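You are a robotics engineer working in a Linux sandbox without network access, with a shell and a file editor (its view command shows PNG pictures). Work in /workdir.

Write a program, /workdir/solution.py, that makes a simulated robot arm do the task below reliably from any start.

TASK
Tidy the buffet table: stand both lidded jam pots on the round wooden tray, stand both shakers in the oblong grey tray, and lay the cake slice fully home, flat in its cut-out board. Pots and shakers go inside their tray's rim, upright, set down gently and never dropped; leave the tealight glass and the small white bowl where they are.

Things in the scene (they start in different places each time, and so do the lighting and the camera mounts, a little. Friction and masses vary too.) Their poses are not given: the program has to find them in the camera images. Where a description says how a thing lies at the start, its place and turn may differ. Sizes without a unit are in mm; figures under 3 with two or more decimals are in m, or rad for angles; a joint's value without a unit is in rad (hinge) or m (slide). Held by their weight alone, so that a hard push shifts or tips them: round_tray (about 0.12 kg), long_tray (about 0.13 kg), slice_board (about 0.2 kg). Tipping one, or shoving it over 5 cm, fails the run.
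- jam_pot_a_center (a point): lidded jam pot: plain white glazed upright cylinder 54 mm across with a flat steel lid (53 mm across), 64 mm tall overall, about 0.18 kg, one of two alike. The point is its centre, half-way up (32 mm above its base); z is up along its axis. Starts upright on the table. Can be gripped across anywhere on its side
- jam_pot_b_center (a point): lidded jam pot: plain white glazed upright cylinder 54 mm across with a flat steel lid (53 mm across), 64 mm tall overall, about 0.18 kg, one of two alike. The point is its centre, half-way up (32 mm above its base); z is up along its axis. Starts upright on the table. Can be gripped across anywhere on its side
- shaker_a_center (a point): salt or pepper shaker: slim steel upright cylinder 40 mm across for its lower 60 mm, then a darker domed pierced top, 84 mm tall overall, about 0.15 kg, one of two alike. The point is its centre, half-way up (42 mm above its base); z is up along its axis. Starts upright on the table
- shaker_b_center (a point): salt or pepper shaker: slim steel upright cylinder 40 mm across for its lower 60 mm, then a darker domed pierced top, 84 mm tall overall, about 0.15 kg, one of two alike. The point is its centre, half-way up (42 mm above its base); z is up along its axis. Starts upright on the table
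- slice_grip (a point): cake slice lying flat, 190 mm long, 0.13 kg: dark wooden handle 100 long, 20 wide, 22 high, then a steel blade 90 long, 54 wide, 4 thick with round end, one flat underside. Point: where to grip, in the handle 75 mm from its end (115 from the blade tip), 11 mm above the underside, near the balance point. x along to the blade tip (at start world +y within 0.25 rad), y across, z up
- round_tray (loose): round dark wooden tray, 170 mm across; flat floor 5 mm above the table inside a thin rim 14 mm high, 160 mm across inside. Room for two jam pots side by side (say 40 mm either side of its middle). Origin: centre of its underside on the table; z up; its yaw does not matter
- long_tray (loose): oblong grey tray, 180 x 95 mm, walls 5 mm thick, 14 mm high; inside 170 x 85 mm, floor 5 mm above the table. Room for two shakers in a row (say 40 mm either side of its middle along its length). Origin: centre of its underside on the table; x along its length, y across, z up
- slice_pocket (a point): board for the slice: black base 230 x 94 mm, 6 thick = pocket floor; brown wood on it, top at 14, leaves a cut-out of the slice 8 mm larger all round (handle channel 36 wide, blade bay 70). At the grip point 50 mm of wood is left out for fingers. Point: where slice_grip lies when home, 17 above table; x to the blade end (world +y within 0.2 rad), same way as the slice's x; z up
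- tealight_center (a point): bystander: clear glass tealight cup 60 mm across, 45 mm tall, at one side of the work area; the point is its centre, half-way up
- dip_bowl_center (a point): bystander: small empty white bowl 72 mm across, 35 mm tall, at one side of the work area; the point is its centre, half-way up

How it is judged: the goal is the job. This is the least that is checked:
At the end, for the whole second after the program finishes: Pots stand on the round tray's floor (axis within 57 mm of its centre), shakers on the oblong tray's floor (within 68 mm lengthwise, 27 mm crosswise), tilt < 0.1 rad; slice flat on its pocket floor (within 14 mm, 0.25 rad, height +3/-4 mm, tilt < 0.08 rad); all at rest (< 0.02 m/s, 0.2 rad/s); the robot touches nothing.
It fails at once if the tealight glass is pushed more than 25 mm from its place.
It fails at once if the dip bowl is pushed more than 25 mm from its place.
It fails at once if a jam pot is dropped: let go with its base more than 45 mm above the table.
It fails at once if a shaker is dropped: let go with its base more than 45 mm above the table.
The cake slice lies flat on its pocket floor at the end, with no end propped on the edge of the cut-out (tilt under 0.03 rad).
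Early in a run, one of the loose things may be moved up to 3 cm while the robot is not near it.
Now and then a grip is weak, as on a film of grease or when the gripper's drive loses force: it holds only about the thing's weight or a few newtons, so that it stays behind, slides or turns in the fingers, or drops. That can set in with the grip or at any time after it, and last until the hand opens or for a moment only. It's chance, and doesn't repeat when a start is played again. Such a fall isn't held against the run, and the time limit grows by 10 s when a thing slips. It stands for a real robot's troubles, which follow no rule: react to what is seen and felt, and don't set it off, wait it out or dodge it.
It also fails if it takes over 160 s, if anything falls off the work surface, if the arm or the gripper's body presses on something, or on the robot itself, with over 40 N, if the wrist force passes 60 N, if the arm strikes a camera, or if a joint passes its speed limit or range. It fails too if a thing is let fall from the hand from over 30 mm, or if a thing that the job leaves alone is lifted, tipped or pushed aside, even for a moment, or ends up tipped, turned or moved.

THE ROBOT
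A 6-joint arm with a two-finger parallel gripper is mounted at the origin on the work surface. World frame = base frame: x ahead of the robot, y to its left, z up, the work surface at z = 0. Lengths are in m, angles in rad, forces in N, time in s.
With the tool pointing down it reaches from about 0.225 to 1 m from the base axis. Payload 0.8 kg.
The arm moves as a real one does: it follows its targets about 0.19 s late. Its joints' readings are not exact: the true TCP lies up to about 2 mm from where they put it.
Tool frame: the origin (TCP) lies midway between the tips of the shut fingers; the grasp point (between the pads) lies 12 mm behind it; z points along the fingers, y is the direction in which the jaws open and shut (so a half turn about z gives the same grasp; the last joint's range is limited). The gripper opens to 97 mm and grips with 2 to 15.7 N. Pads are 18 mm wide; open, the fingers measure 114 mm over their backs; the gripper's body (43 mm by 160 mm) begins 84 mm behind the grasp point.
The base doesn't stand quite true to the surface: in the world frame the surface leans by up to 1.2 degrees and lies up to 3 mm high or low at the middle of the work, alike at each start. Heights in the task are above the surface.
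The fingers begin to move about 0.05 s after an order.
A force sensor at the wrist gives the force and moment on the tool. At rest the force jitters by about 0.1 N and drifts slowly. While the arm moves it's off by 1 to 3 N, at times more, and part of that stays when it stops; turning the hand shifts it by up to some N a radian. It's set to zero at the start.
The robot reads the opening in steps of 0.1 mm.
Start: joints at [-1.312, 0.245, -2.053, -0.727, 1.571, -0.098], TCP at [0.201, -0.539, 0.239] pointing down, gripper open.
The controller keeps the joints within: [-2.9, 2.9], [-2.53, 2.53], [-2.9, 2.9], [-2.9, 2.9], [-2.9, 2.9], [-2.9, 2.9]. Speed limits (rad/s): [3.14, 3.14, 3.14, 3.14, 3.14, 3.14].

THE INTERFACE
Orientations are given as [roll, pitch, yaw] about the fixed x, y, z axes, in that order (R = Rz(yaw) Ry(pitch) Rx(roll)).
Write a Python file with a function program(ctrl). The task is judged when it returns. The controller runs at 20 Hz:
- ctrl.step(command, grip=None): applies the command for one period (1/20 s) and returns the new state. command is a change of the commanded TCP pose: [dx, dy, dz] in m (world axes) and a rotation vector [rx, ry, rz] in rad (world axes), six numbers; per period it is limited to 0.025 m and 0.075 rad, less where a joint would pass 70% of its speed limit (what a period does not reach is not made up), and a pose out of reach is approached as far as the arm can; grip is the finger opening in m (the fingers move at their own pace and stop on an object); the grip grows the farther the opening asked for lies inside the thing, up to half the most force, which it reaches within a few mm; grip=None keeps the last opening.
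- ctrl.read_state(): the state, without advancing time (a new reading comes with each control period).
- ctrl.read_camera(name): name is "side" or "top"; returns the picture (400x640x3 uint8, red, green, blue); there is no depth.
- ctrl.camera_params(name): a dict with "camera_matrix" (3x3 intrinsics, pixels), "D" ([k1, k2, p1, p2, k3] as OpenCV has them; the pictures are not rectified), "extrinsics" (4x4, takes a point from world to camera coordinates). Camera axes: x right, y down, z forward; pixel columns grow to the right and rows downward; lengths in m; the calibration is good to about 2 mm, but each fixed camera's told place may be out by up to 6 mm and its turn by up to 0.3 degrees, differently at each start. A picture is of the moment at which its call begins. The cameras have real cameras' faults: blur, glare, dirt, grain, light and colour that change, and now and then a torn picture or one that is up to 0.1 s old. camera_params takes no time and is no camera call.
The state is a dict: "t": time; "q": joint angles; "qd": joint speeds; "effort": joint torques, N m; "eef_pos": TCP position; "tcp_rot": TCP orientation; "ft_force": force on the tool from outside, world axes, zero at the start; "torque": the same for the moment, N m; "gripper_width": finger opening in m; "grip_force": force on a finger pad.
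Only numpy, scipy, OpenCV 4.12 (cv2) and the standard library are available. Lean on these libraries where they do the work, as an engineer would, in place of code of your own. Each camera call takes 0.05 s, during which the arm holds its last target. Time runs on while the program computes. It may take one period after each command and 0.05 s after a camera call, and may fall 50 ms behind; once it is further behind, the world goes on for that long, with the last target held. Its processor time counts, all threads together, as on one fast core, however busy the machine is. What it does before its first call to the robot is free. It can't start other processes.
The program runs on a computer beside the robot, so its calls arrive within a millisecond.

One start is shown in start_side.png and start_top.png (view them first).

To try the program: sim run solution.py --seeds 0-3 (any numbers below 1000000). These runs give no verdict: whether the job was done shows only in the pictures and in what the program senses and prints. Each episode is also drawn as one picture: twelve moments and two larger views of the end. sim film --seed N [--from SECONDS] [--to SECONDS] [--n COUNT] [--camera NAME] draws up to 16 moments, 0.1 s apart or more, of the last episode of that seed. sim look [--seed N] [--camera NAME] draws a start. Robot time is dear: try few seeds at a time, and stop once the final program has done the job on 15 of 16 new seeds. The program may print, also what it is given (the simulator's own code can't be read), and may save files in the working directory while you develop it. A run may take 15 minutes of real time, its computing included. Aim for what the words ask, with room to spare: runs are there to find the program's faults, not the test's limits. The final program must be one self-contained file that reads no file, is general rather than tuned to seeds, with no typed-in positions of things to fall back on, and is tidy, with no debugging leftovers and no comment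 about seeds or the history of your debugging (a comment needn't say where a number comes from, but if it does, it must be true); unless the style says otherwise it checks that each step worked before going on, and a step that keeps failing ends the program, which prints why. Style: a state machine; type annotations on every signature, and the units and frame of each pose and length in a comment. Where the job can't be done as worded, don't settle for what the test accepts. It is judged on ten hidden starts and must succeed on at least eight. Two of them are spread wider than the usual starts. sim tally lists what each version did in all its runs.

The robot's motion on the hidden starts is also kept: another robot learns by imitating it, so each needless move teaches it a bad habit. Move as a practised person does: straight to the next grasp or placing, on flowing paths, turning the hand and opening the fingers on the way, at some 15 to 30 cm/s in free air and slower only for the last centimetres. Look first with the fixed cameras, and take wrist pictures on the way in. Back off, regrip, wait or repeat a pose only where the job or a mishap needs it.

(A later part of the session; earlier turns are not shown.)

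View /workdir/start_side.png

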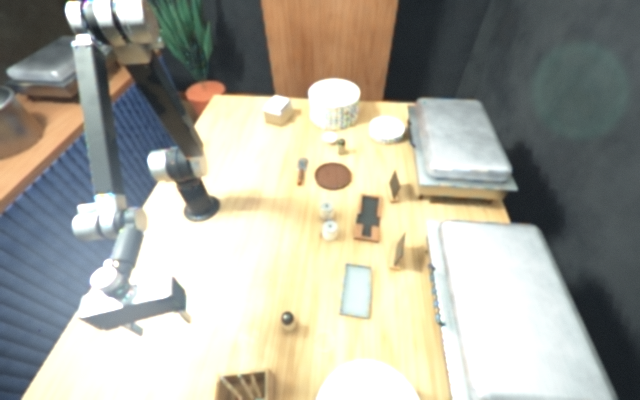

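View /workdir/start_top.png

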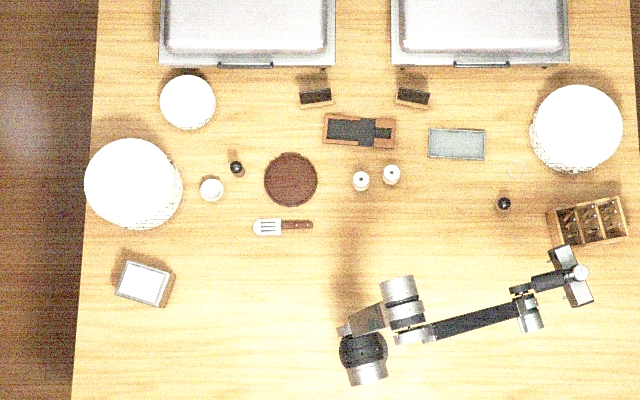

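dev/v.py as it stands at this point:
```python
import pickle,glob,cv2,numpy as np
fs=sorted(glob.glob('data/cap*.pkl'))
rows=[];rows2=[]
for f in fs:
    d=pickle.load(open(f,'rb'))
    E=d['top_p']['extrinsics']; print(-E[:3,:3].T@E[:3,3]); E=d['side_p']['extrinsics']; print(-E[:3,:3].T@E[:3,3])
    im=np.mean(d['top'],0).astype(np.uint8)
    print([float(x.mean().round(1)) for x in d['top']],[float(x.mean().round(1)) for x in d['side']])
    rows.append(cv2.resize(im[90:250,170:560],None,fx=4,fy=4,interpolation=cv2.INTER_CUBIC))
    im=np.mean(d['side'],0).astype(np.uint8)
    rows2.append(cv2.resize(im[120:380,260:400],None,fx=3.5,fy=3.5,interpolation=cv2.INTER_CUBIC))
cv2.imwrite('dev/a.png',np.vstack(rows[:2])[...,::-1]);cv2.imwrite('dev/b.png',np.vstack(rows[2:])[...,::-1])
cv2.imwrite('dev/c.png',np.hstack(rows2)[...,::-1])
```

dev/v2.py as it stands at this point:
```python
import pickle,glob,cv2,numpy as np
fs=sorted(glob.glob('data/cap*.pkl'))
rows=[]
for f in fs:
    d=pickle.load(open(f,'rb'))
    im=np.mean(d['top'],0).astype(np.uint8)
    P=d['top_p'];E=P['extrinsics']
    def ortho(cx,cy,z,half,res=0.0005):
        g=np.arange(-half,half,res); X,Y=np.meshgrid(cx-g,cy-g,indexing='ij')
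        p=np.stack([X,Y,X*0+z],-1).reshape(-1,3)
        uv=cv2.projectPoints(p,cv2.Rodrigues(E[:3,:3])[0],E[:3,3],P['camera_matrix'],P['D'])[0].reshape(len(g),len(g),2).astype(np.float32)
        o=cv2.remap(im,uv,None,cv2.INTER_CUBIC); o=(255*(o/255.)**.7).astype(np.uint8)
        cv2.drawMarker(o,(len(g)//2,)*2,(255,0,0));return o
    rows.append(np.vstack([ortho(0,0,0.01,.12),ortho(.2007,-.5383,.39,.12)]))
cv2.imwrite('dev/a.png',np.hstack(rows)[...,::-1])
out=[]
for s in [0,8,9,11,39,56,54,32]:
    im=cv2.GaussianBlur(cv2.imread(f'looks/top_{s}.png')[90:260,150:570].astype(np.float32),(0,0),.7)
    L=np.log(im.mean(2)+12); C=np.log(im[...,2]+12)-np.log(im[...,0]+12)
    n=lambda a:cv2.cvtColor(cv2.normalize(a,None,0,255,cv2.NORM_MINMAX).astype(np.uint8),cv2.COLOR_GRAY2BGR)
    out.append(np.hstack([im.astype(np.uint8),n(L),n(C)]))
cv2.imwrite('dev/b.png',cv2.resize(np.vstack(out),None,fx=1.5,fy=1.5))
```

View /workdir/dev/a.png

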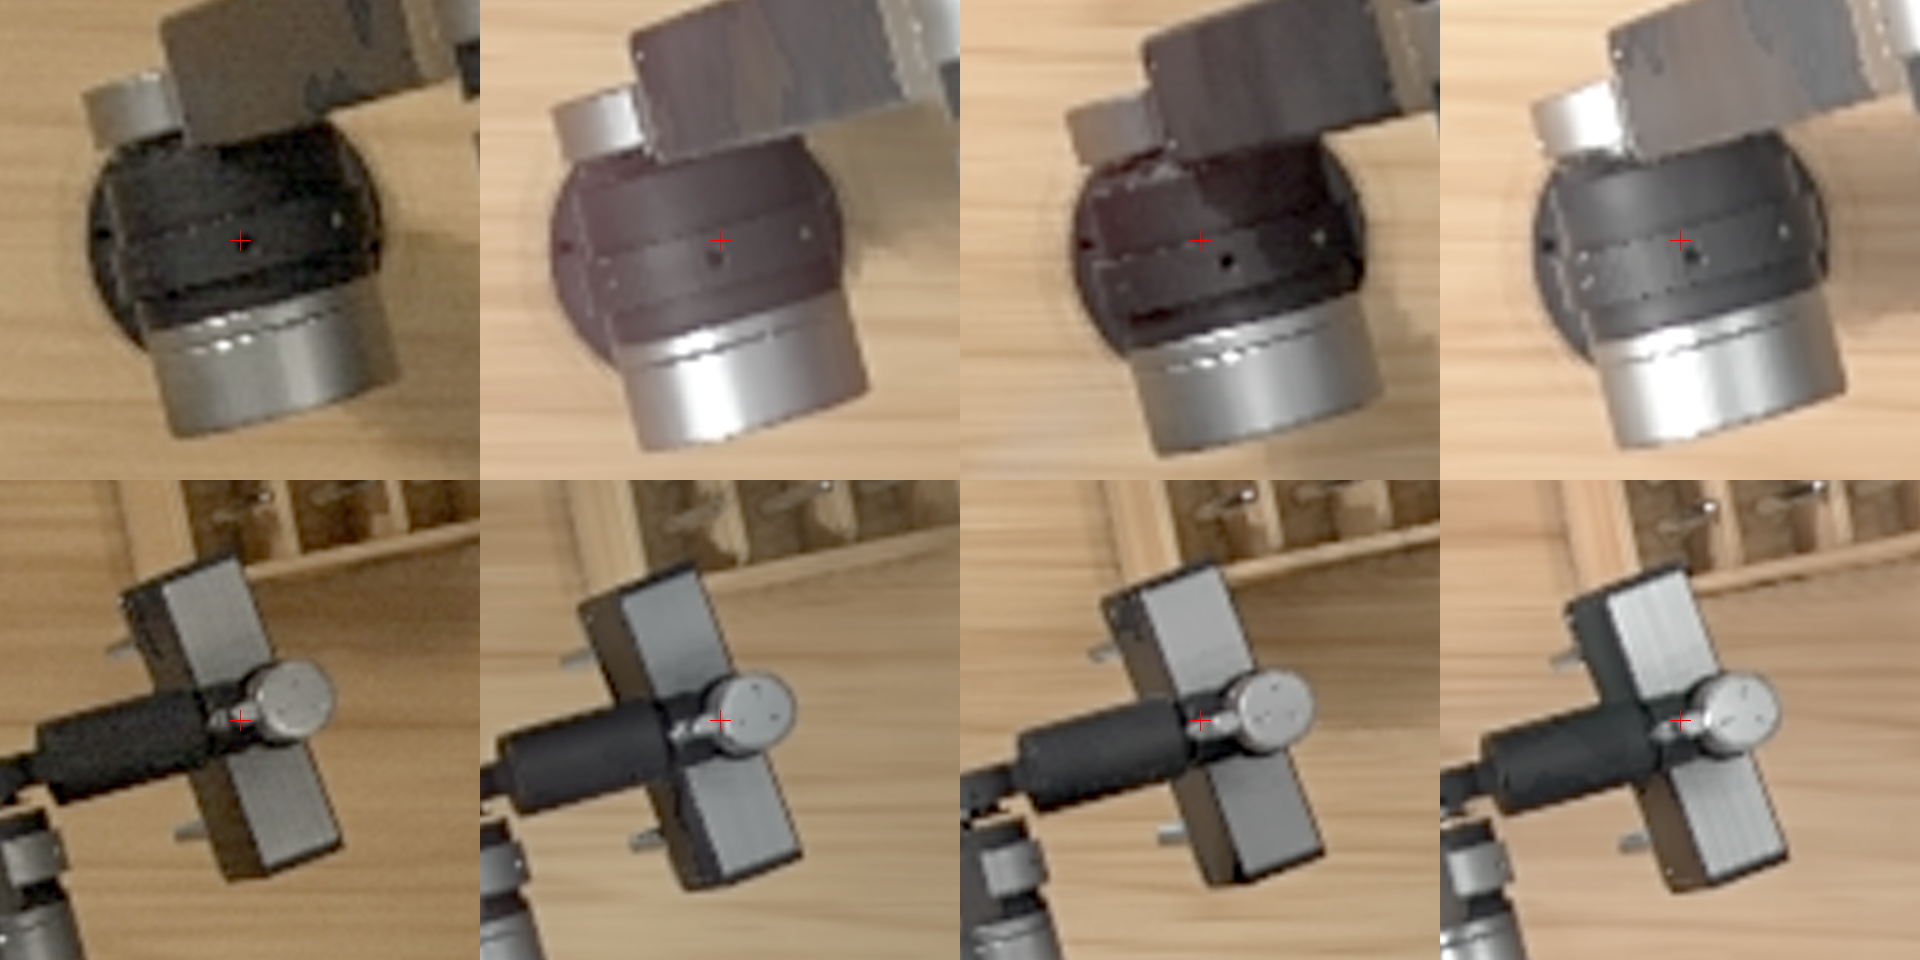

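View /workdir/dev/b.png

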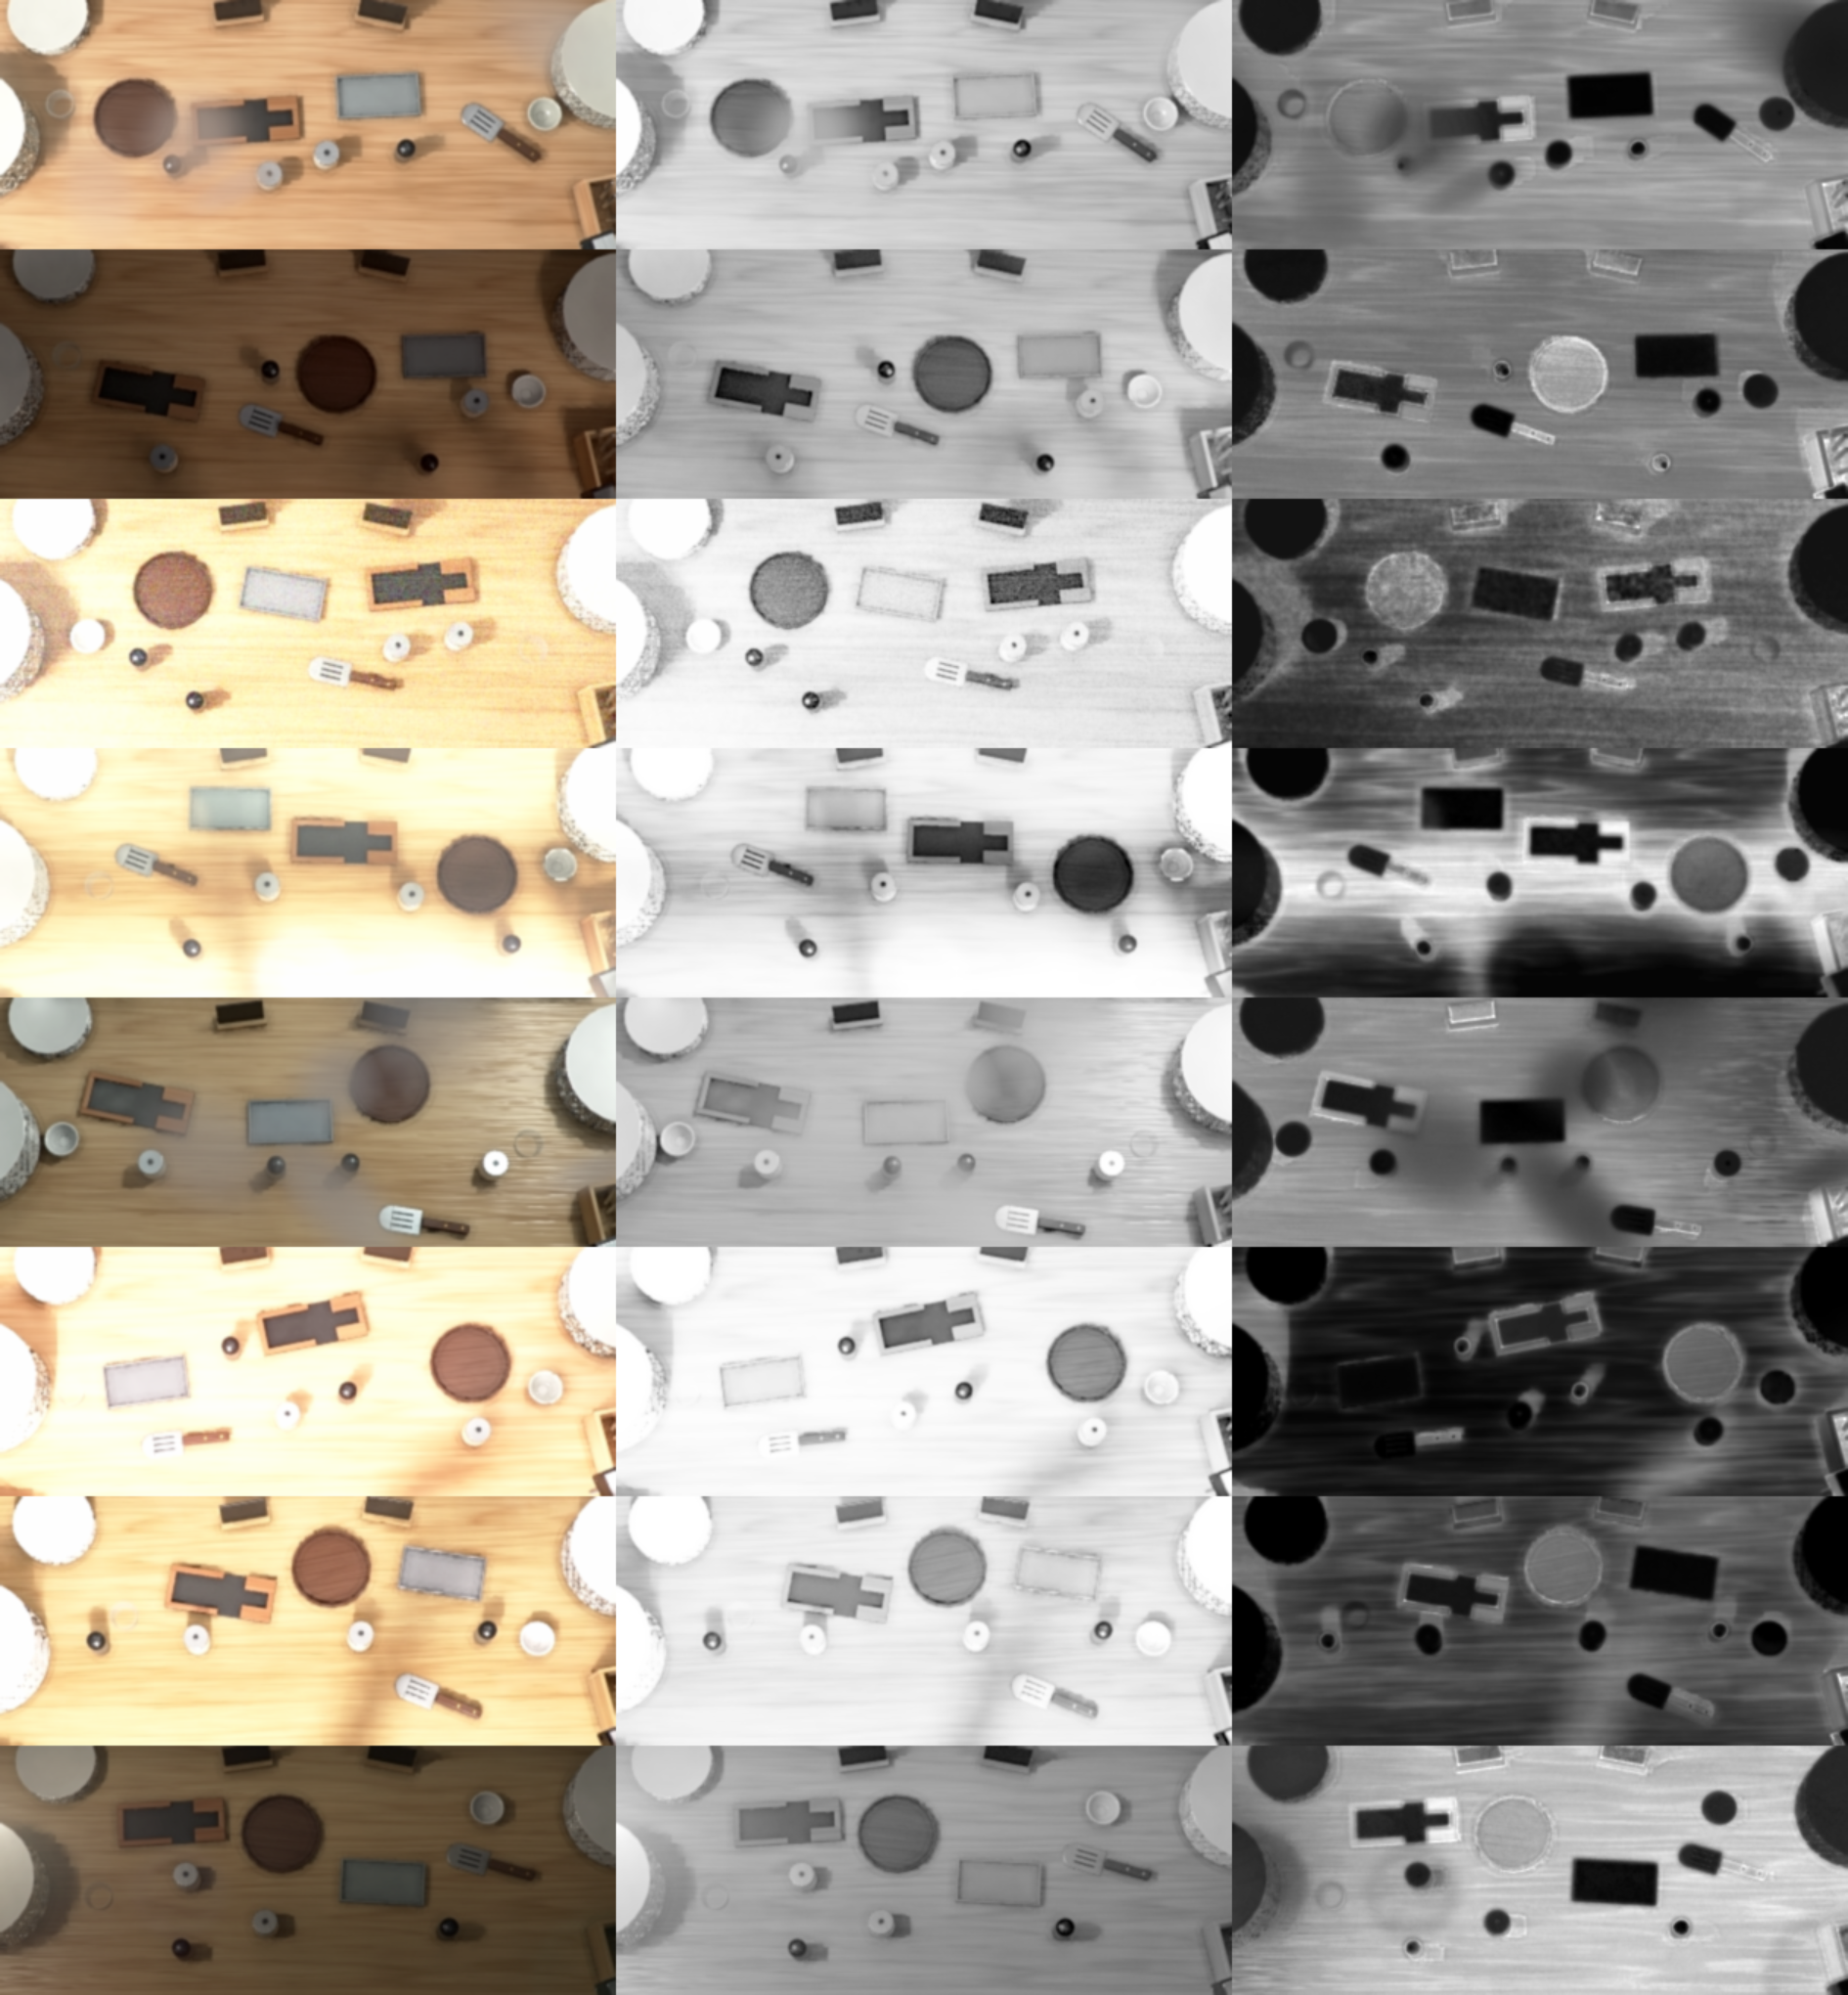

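```bash
cd /workdir; cat > dev/per.py <<'E'
from __future__ import annotations
import numpy as np, cv2
from dataclasses import dataclass
from scipy.optimize import minimize
Array=np.ndarray
CELL=0.002
def rot2(a): return np.array([[np.cos(a),-np.sin(a)],[np.sin(a),np.cos(a)]])
def table_z(xy): return 0.0
def arc(r,z,light,warm,cx=0.0,a0=0,a1=2*np.pi,n=None):
    n=n or max(12,int(r*(a1-a0)/0.004))
    a=a0+(np.arange(n)+.5)*(a1-a0)/n; c,s=np.cos(a),np.sin(a)
    return np.column_stack([cx+r*c,r*s,0*a+z,c,s,0*a+light,0*a+warm])
def line(pts,z,light,warm):
    out=[];pts=np.array(pts,float)/1000
    for p,q in zip(pts,pts[1:]):
        l=np.linalg.norm(q-p);n=max(1,int(l/0.005));t=(np.arange(n)+.5)/n;d=(q-p)/l
        out.append(np.column_stack([p+t[:,None]*(q-p),np.tile([z,d[1],-d[0],light,warm],(n,1))]))
    return np.vstack(out)
def mirrored(*e):
    e=np.vstack(e);return np.vstack([e,e*[1,-1,1,1,-1,1,1]])
M={
'round':arc(.085,.012,1,0),
'long':mirrored(line([(90,0),(90,47.5),(-90,47.5),(-90,0)],.012,.6,1)),
'board':mirrored(line([(123,0),(123,35),(25,35)],.012,.6,1),line([(25,47),(-25,47)],.006,1,.6),line([(-25,47),(-25,18),(-83,18),(-83,0)],.012,.6,1),
   line([(135,0),(135,47),(25,47)],.012,.4,0),line([(-25,47),(-95,47),(-95,0)],.012,.4,0)),
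'slice':mirrored(arc(.027,.004,0,1,cx=.088,a1=np.pi/2),line([(88,27),(25,27),(25,10)],.004,0,1),line([(25,10),(-75,10),(-75,0)],.018,1,0),line([(25,0),(25,10)],.018,1,-1)),
'pot':np.vstack([arc(.027,.062,0,1),arc(.006,.064,1,0,n=24)]),
'shaker':arc(.0195,.065,1,0),
'bowl':arc(.036,.033,-.3,1),
'glass':np.vstack([arc(.032,.04,0,1),arc(.025,.04,0,-1)]),
}
class View:
    def __init__(s,P):
        E=np.array(P['extrinsics']);s.eye=-E[:3,:3].T@E[:3,3]
        s.o=np.array([-0.16,-0.86]);s.n=(560,860)
        gx,gy=np.meshgrid(np.linspace(0,s.n[0],s.n[0]//10+1),np.linspace(0,s.n[1],s.n[1]//10+1),indexing='ij')
        gx,gy=np.meshgrid(np.arange(s.n[0]),np.arange(s.n[1]),indexing='ij')
        p=np.stack([s.o[0]+gx*CELL,s.o[1]+gy*CELL,0.*gx],-1)@E[:3,:3].T+E[:3,3]
        xy=p[...,:2]/p[...,2:];r2=(xy**2).sum(-1,keepdims=True);K=P['camera_matrix']
        s.map=((xy*(1+P['D'][0]*r2))*[K[0,0],K[1,1]]+K[:2,2]).astype(np.float32)
    def cell(s,p):
        k=s.eye[2]/(s.eye[2]-p[...,2:]);return (s.eye[:2]+(p[...,:2]-s.eye[:2])*k-s.o)/CELL
    def world(s,c,z):
        return s.eye[:2]+(s.o+np.array(c)*CELL-s.eye[:2])*(s.eye[2]-z)/s.eye[2]
    def edges(s,im):
        r,g,b=cv2.split(cv2.GaussianBlur(im.astype(np.float32),(0,0),.6)+10)
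        out=[]
        for ch,floor in ((np.log(r+g+b),.012),(np.log(r/b),.008)):
            o=cv2.remap(ch,s.map,None,cv2.INTER_LINEAR,borderMode=cv2.BORDER_REPLICATE)
            dx=cv2.Sobel(o,-1,0,1,scale=1/8);dy=cv2.Sobel(o,-1,1,0,scale=1/8)
            m=cv2.magnitude(dx,dy);eps=max(floor,KE*np.median(m[200:450:3,180:680:3]))
            d=np.sqrt(m*m+eps*eps);out+=[dx/d,dy/d]
        return cv2.merge(out)
    def samples(s,e,pose):
        R=rot2(pose[2]);p=np.column_stack([e[:,:2]@R.T+pose[:2],e[:,2]]);n=e[:,3:5]@R.T
        w=np.hstack([n*e[:,5:6],n*e[:,6:7]])/np.abs(e[:,5:]).sum()
        return s.cell(p),w
    def score(s,G,e,pose):
        c,w=s.samples(e,pose)
        v=cv2.remap(G,c[None,:,::-1].astype(np.float32),None,cv2.INTER_LINEAR)[0]
        return float((v*w).sum())
    def search(s,G,e,lo,hi,yaws,count):
        mid=(np.array(lo)+hi)/2;z=e[:,2].mean()
        a=s.cell(np.array([*lo,z])).astype(int);b=s.cell(np.array([*hi,z])).astype(int)
        best=None
        maps=[]
        for y in yaws:
            c,w=s.samples(e,np.array([*mid,y]));c=np.round(c-s.cell(np.array([*mid,z]))).astype(int)
            m0=c.min(0);m1=c.max(0);k=np.zeros((*(m1-m0+1),4),np.float32);np.add.at(k,tuple((c-m0).T),w)
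            maps.append(cv2.matchTemplate(G[a[0]+m0[0]:b[0]+m1[0]+1,a[1]+m0[1]:b[1]+m1[1]+1],k,cv2.TM_CCORR))
        maps=np.array(maps);sc=maps.max(0);res=[]
        for _ in range(count):
            i,j=np.unravel_index(sc.argmax(),sc.shape)
            pose=np.array([*s.world(a+[i,j],z),yaws[maps[:,i,j].argmax()]])
            res.append(s.refine(G,e,pose,len(yaws)>1));cv2.circle(sc,(int(j),int(i)),15,-1,-1)
        return sorted(res,key=lambda r:-r[1])
    def refine(s,G,e,pose,turn):
        n=3 if turn else 2;sc=np.array([.002,.002,.03])
        f=lambda v:-s.score(G,e,pose+sc*np.r_[v,[0]*(3-n)])
        r=minimize(f,np.zeros(n),method='Nelder-Mead',options=dict(initial_simplex=np.vstack([np.zeros(n),np.eye(n)]),xatol=.1,fatol=1e-3))
        return pose+sc*np.r_[r.x,[0]*(3-n)],-r.fun
KE=4
E
cat > dev/t1.py <<'E'
import sys;sys.path.insert(0,'dev')
from per import *
import pickle,glob,time
cv2.setNumThreads(1)
P=pickle.load(open(sorted(glob.glob('data/cap*.pkl'))[3],'rb'))['top_p'];V=View(P)
Y={'long':np.arange(-.48,.5,.08),'board':np.pi/2+np.arange(-.48,.5,.08),'slice':np.pi/2+np.arange(-1,1.01,.1)}
allp={}
for s in range(60):
    im=cv2.imread(f'looks/top_{s}.png')[...,::-1];t=time.time();G=V.edges(im);t1=time.time()-t;o=f'{s:2d}'
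    for k,e in M.items():
        ys=Y.get(k,[0.]);ys=np.array(ys)+(np.pi/2 if k=='long' else 0)
        r=V.search(G,e,(.27,-.58),(.76,.58),ys,3 if k in('pot','shaker') else 2)
        o+=f' | {k} '+' '.join('%.2f'%x[1] for x in r); allp.setdefault(k,[]).extend([x[0] for x in r[:-1]])
    print(o,'%.3f %.2f'%(t1,time.time()-t))
for k,v in allp.items(): print(k,np.min(v,0).round(2),np.max(v,0).round(2))
E
python3 dev/t1.py
```

```text
 0 | round 0.90 0.33 | long 0.84 0.51 | board 0.65 0.65 | slice 0.91 0.45 | pot 0.96 0.92 0.66 | shaker 0.98 0.83 0.72 | bowl 0.95 0.52 | glass 0.62 0.38 0.013 1.31
 1 | round 0.95 0.31 | long 0.85 0.83 | board 0.64 0.32 | slice 0.83 0.46 | pot 0.94 0.94 0.66 | shaker 0.97 0.96 0.67 | bowl 0.93 0.55 | glass 0.49 0.37 0.010 1.24
 2 | round 0.92 0.33 | long 0.75 0.47 | board 0.59 0.59 | slice 0.87 0.42 | pot 0.87 0.87 0.60 | shaker 0.98 0.98 0.73 | bowl 0.92 0.44 | glass 0.69 0.31 0.014 1.25
 3 | round 0.94 0.34 | long 0.80 0.79 | board 0.39 0.30 | slice 0.85 0.44 | pot 0.92 0.92 0.60 | shaker 0.98 0.97 0.70 | bowl 0.86 0.49 | glass 0.32 0.26 0.010 1.27
 4 | round 0.88 0.31 | long 0.75 0.72 | board 0.59 0.58 | slice 0.75 0.47 | pot 0.94 0.93 0.65 | shaker 0.98 0.97 0.67 | bowl 0.96 0.51 | glass 0.40 0.37 0.010 1.25
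 5 | round 0.95 0.36 | long 0.88 0.55 | board 0.82 0.48 | slice 0.93 0.93 | pot 0.95 0.94 0.68 | shaker 0.98 0.98 0.71 | bowl 0.95 0.48 | glass 0.40 0.29 0.012 1.29
 6 | round 0.92 0.32 | long 0.68 0.37 | board 0.55 0.30 | slice 0.80 0.47 | pot 0.89 0.88 0.61 | shaker 0.98 0.98 0.72 | bowl 0.90 0.42 | glass 0.30 0.29 0.013 1.32
 7 | round 0.96 0.34 | long 0.73 0.41 | board 0.69 0.69 | slice 0.90 0.49 | pot 0.94 0.94 0.62 | shaker 0.98 0.98 0.73 | bowl 0.50 0.48 | glass 0.36 0.22 0.012 1.33
 8 | round 0.96 0.35 | long 0.79 0.79 | board 0.65 0.65 | slice 0.94 0.49 | pot 0.95 0.94 0.63 | shaker 0.98 0.98 0.68 | bowl 0.94 0.51 | glass 0.47 0.38 0.011 1.29
 9 | round 0.96 0.27 | long 0.65 0.38 | board 0.58 0.35 | slice 0.84 0.47 | pot 0.78 0.77 0.56 | shaker 0.98 0.98 0.67 | bowl 0.85 0.44 | glass 0.28 0.26 0.011 1.25
10 | round 0.95 0.31 | long 0.80 0.74 | board 0.65 0.32 | slice 0.93 0.93 | pot 0.92 0.91 0.65 | shaker 0.98 0.98 0.74 | bowl 0.94 0.47 | glass 0.39 0.29 0.011 1.26
11 | round 0.98 0.41 | long 0.89 0.54 | board 0.82 0.82 | slice 0.90 0.56 | pot 0.93 0.91 0.71 | shaker 0.99 0.98 0.75 | bowl 0.94 0.50 | glass 0.42 0.39 0.011 1.25
12 | round 0.91 0.31 | long 0.76 0.75 | board 0.67 0.37 | slice 0.91 0.47 | pot 0.95 0.95 0.63 | shaker 0.99 0.98 0.65 | bowl 0.96 0.51 | glass 0.39 0.36 0.011 1.23
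13 | round 0.90 0.31 | long 0.79 0.79 | board 0.72 0.72 | slice 0.89 0.89 | pot 0.93 0.92 0.56 | shaker 0.97 0.96 0.66 | bowl 0.92 0.45 | glass 0.35 0.27 0.010 1.25
14 | round 0.91 0.30 | long 0.77 0.49 | board 0.66 0.39 | slice 0.80 0.47 | pot 0.96 0.96 0.63 | shaker 0.98 0.97 0.70 | bowl 0.94 0.53 | glass 0.40 0.33 0.011 1.23
15 | round 0.95 0.28 | long 0.82 0.77 | board 0.67 0.67 | slice 0.95 0.47 | pot 0.97 0.96 0.62 | shaker 0.98 0.98 0.77 | bowl 0.95 0.51 | glass 0.36 0.34 0.011 1.24
16 | round 0.89 0.26 | long 0.75 0.75 | board 0.58 0.30 | slice 0.89 0.44 | pot 0.92 0.87 0.64 | shaker 0.98 0.98 0.70 | bowl 0.90 0.44 | glass 0.36 0.32 0.011 1.27
17 | round 0.95 0.38 | long 0.87 0.87 | board 0.75 0.71 | slice 0.87 0.46 | pot 0.94 0.91 0.67 | shaker 0.99 0.98 0.66 | bowl 0.97 0.52 | glass 0.40 0.37 0.015 1.31
18 | round 0.91 0.29 | long 0.65 0.38 | board 0.61 0.61 | slice 0.89 0.89 | pot 0.81 0.76 0.61 | shaker 0.99 0.98 0.77 | bowl 0.92 0.42 | glass 0.41 0.32 0.010 1.23
19 | round 0.96 0.35 | long 0.87 0.48 | board 0.70 0.42 | slice 0.95 0.56 | pot 0.97 0.95 0.70 | shaker 0.98 0.98 0.70 | bowl 0.97 0.54 | glass 0.53 0.34 0.009 1.25
20 | round 0.93 0.26 | long 0.84 0.50 | board 0.69 0.68 | slice 0.86 0.47 | pot 0.96 0.95 0.63 | shaker 0.97 0.97 0.66 | bowl 0.96 0.58 | glass 0.48 0.41 0.011 1.26
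21 | round 0.92 0.28 | long 0.80 0.80 | board 0.64 0.64 | slice 0.93 0.93 | pot 0.95 0.95 0.64 | shaker 0.98 0.98 0.73 | bowl 0.95 0.49 | glass 0.42 0.32 0.012 1.28
22 | round 0.95 0.41 | long 0.85 0.84 | board 0.72 0.66 | slice 0.82 0.47 | pot 0.96 0.96 0.67 | shaker 0.98 0.98 0.70 | bowl 0.92 0.59 | glass 0.37 0.36 0.016 1.29
23 | round 0.75 0.31 | long 0.77 0.77 | board 0.44 0.30 | slice 0.90 0.63 | pot 0.97 0.96 0.67 | shaker 0.98 0.98 0.72 | bowl 0.96 0.52 | glass 0.45 0.35 0.010 1.29
24 | round 0.97 0.38 | long 0.84 0.84 | board 0.64 0.41 | slice 0.94 0.94 | pot 0.95 0.95 0.64 | shaker 0.99 0.98 0.70 | bowl 0.95 0.55 | glass 0.38 0.37 0.012 1.31
25 | round 0.96 0.33 | long 0.78 0.44 | board 0.68 0.68 | slice 0.89 0.47 | pot 0.95 0.93 0.62 | shaker 0.98 0.97 0.69 | bowl 0.89 0.49 | glass 0.35 0.22 0.011 1.30
26 | round 0.94 0.29 | long 0.85 0.45 | board 0.73 0.34 | slice 0.85 0.51 | pot 0.96 0.96 0.69 | shaker 0.98 0.97 0.69 | bowl 0.95 0.53 | glass 0.41 0.37 0.012 1.32
27 | round 0.80 0.30 | long 0.74 0.74 | board 0.55 0.26 | slice 0.87 0.46 | pot 0.94 0.94 0.60 | shaker 0.98 0.97 0.69 | bowl 0.93 0.50 | glass 0.37 0.36 0.016 1.33
28 | round 0.91 0.31 | long 0.83 0.82 | board 0.63 0.36 | slice 0.84 0.47 | pot 0.95 0.95 0.63 | shaker 0.98 0.98 0.73 | bowl 0.95 0.51 | glass 0.63 0.36 0.011 1.30
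29 | round 0.92 0.38 | long 0.74 0.48 | board 0.58 0.37 | slice 0.93 0.46 | pot 0.93 0.92 0.62 | shaker 0.98 0.97 0.67 | bowl 0.94 0.49 | glass 0.45 0.33 0.011 1.32
30 | round 0.77 0.39 | long 0.84 0.84 | board 0.69 0.40 | slice 0.95 0.47 | pot 0.97 0.97 0.67 | shaker 0.99 0.99 0.72 | bowl 0.97 0.52 | glass 0.43 0.38 0.014 1.30
31 | round 0.89 0.34 | long 0.65 0.37 | board 0.58 0.58 | slice 0.89 0.46 | pot 0.89 0.86 0.61 | shaker 0.97 0.97 0.68 | bowl 0.87 0.42 | glass 0.37 0.28 0.012 1.30
32 | round 0.91 0.32 | long 0.79 0.57 | board 0.69 0.69 | slice 0.91 0.53 | pot 0.96 0.94 0.64 | shaker 0.98 0.96 0.67 | bowl 0.96 0.49 | glass 0.36 0.28 0.014 1.28
33 | round 0.93 0.31 | long 0.77 0.40 | board 0.64 0.37 | slice 0.87 0.45 | pot 0.94 0.93 0.67 | shaker 0.98 0.98 0.73 | bowl 0.96 0.54 | glass 0.47 0.35 0.009 1.26
34 | round 0.96 0.31 | long 0.82 0.82 | board 0.58 0.56 | slice 0.90 0.46 | pot 0.95 0.95 0.62 | shaker 0.98 0.98 0.74 | bowl 0.95 0.50 | glass 0.41 0.32 0.011 1.26
35 | round 0.93 0.31 | long 0.71 0.40 | board 0.60 0.30 | slice 0.89 0.49 | pot 0.94 0.93 0.66 | shaker 0.98 0.97 0.69 | bowl 0.93 0.50 | glass 0.48 0.34 0.011 1.24
36 | round 0.95 0.29 | long 0.76 0.76 | board 0.67 0.67 | slice 0.90 0.52 | pot 0.97 0.95 0.63 | shaker 0.98 0.98 0.75 | bowl 0.94 0.53 | glass 0.40 0.38 0.011 1.23
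37 | round 0.95 0.32 | long 0.74 0.44 | board 0.67 0.63 | slice 0.81 0.45 | pot 0.91 0.90 0.52 | shaker 0.98 0.98 0.68 | bowl 0.94 0.52 | glass 0.34 0.24 0.012 1.26
38 | round 0.94 0.31 | long 0.73 0.41 | board 0.60 0.34 | slice 0.85 0.48 | pot 0.96 0.94 0.65 | shaker 0.98 0.98 0.68 | bowl 0.89 0.54 | glass 0.29 0.29 0.010 1.31
39 | round 0.77 0.35 | long 0.79 0.79 | board 0.64 0.36 | slice 0.83 0.45 | pot 0.96 0.95 0.62 | shaker 0.92 0.91 0.73 | bowl 0.96 0.56 | glass 0.42 0.28 0.012 1.29
40 | round 0.96 0.32 | long 0.86 0.52 | board 0.73 0.72 | slice 0.93 0.48 | pot 0.95 0.94 0.64 | shaker 0.98 0.98 0.69 | bowl 0.96 0.50 | glass 0.37 0.31 0.011 1.30
41 | round 0.91 0.26 | long 0.85 0.85 | board 0.72 0.72 | slice 0.81 0.48 | pot 0.96 0.96 0.60 | shaker 0.97 0.96 0.69 | bowl 0.95 0.51 | glass 0.38 0.37 0.012 1.27
42 | round 0.93 0.29 | long 0.83 0.46 | board 0.67 0.66 | slice 0.83 0.49 | pot 0.95 0.95 0.65 | shaker 0.97 0.97 0.70 | bowl 0.96 0.54 | glass 0.43 0.40 0.015 1.28
43 | round 0.93 0.37 | long 0.84 0.84 | board 0.66 0.37 | slice 0.93 0.93 | pot 0.95 0.94 0.64 | shaker 0.98 0.98 0.71 | bowl 0.95 0.46 | glass 0.40 0.36 0.011 1.39
44 | round 0.92 0.41 | long 0.86 0.47 | board 0.75 0.75 | slice 0.95 0.95 | pot 0.97 0.97 0.67 | shaker 0.99 0.98 0.69 | bowl 0.84 0.51 | glass 0.52 0.37 0.011 1.40
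45 | round 0.92 0.26 | long 0.79 0.45 | board 0.57 0.30 | slice 0.80 0.80 | pot 0.93 0.92 0.61 | shaker 0.98 0.97 0.69 | bowl 0.92 0.52 | glass 0.40 0.37 0.013 1.39
46 | round 0.95 0.34 | long 0.81 0.45 | board 0.71 0.71 | slice 0.85 0.46 | pot 0.93 0.90 0.66 | shaker 0.98 0.98 0.72 | bowl 0.95 0.52 | glass 0.36 0.34 0.012 1.34
47 | round 0.89 0.34 | long 0.79 0.79 | board 0.51 0.48 | slice 0.94 0.50 | pot 0.96 0.95 0.66 | shaker 0.98 0.98 0.69 | bowl 0.95 0.49 | glass 0.38 0.35 0.014 1.33
48 | round 0.82 0.29 | long 0.79 0.48 | board 0.61 0.38 | slice 0.92 0.92 | pot 0.96 0.93 0.61 | shaker 0.97 0.97 0.67 | bowl 0.95 0.53 | glass 0.51 0.32 0.010 1.28
49 | round 0.95 0.42 | long 0.81 0.56 | board 0.66 0.66 | slice 0.93 0.93 | pot 0.95 0.94 0.62 | shaker 0.98 0.97 0.68 | bowl 0.94 0.51 | glass 0.40 0.38 0.012 1.34
50 | round 0.95 0.29 | long 0.79 0.45 | board 0.63 0.34 | slice 0.93 0.93 | pot 0.95 0.95 0.68 | shaker 0.98 0.97 0.68 | bowl 0.95 0.49 | glass 0.42 0.39 0.012 1.34
51 | round 0.91 0.37 | long 0.71 0.52 | board 0.55 0.36 | slice 0.88 0.48 | pot 0.91 0.90 0.62 | shaker 0.98 0.97 0.68 | bowl 0.94 0.44 | glass 0.39 0.30 0.012 1.33
52 | round 0.94 0.47 | long 0.83 0.83 | board 0.64 0.38 | slice 0.94 0.94 | pot 0.96 0.94 0.66 | shaker 0.98 0.98 0.74 | bowl 0.94 0.47 | glass 0.43 0.30 0.015 1.35
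53 | round 0.86 0.31 | long 0.83 0.51 | board 0.57 0.34 | slice 0.90 0.50 | pot 0.97 0.95 0.63 | shaker 0.98 0.98 0.73 | bowl 0.97 0.57 | glass 0.42 0.38 0.011 1.42
54 | round 0.97 0.35 | long 0.74 0.42 | board 0.60 0.25 | slice 0.81 0.48 | pot 0.83 0.81 0.59 | shaker 0.99 0.99 0.78 | bowl 0.94 0.50 | glass 0.36 0.30 0.011 1.38
55 | round 0.92 0.30 | long 0.77 0.76 | board 0.66 0.66 | slice 0.83 0.47 | pot 0.93 0.91 0.61 | shaker 0.97 0.96 0.69 | bowl 0.96 0.51 | glass 0.39 0.38 0.012 1.38
56 | round 0.98 0.35 | long 0.46 0.28 | board 0.59 0.51 | slice 0.75 0.53 | pot 0.88 0.76 0.49 | shaker 1.00 0.99 0.78 | bowl 0.95 0.42 | glass 0.38 0.23 0.013 1.36
57 | round 0.88 0.36 | long 0.77 0.44 | board 0.65 0.38 | slice 0.92 0.92 | pot 0.94 0.93 0.63 | shaker 0.98 0.97 0.69 | bowl 0.97 0.52 | glass 0.43 0.35 0.016 1.34
58 | round 0.96 0.33 | long 0.79 0.44 | board 0.64 0.64 | slice 0.87 0.51 | pot 0.95 0.95 0.65 | shaker 0.98 0.98 0.68 | bowl 0.93 0.51 | glass 0.50 0.31 0.011 1.28
59 | round 0.90 0.31 | long 0.81 0.81 | board 0.69 0.69 | slice 0.89 0.50 | pot 0.96 0.95 0.63 | shaker 0.96 0.96 0.67 | bowl 0.94 0.50 | glass 0.53 0.39 0.013 1.27
round [ 0.49 -0.42  0.  ] [0.7  0.37 0.  ]
long [ 0.5  -0.38  1.38] [0.7  0.36 1.77]
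board [ 0.5  -0.44  1.37] [0.72 0.34 1.83]
slice [ 0.32 -0.46  0.95] [0.6  0.42 2.32]
pot [ 0.34 -0.45  0.  ] [0.6  0.45 0.  ]
shaker [ 0.34 -0.47  0.  ] [0.59 0.44 0.  ]
bowl [ 0.43 -0.55  0.  ] [0.68 0.53 0.  ]
glass [ 0.37 -0.53  0.  ] [0.68 0.53 0.  ]
```

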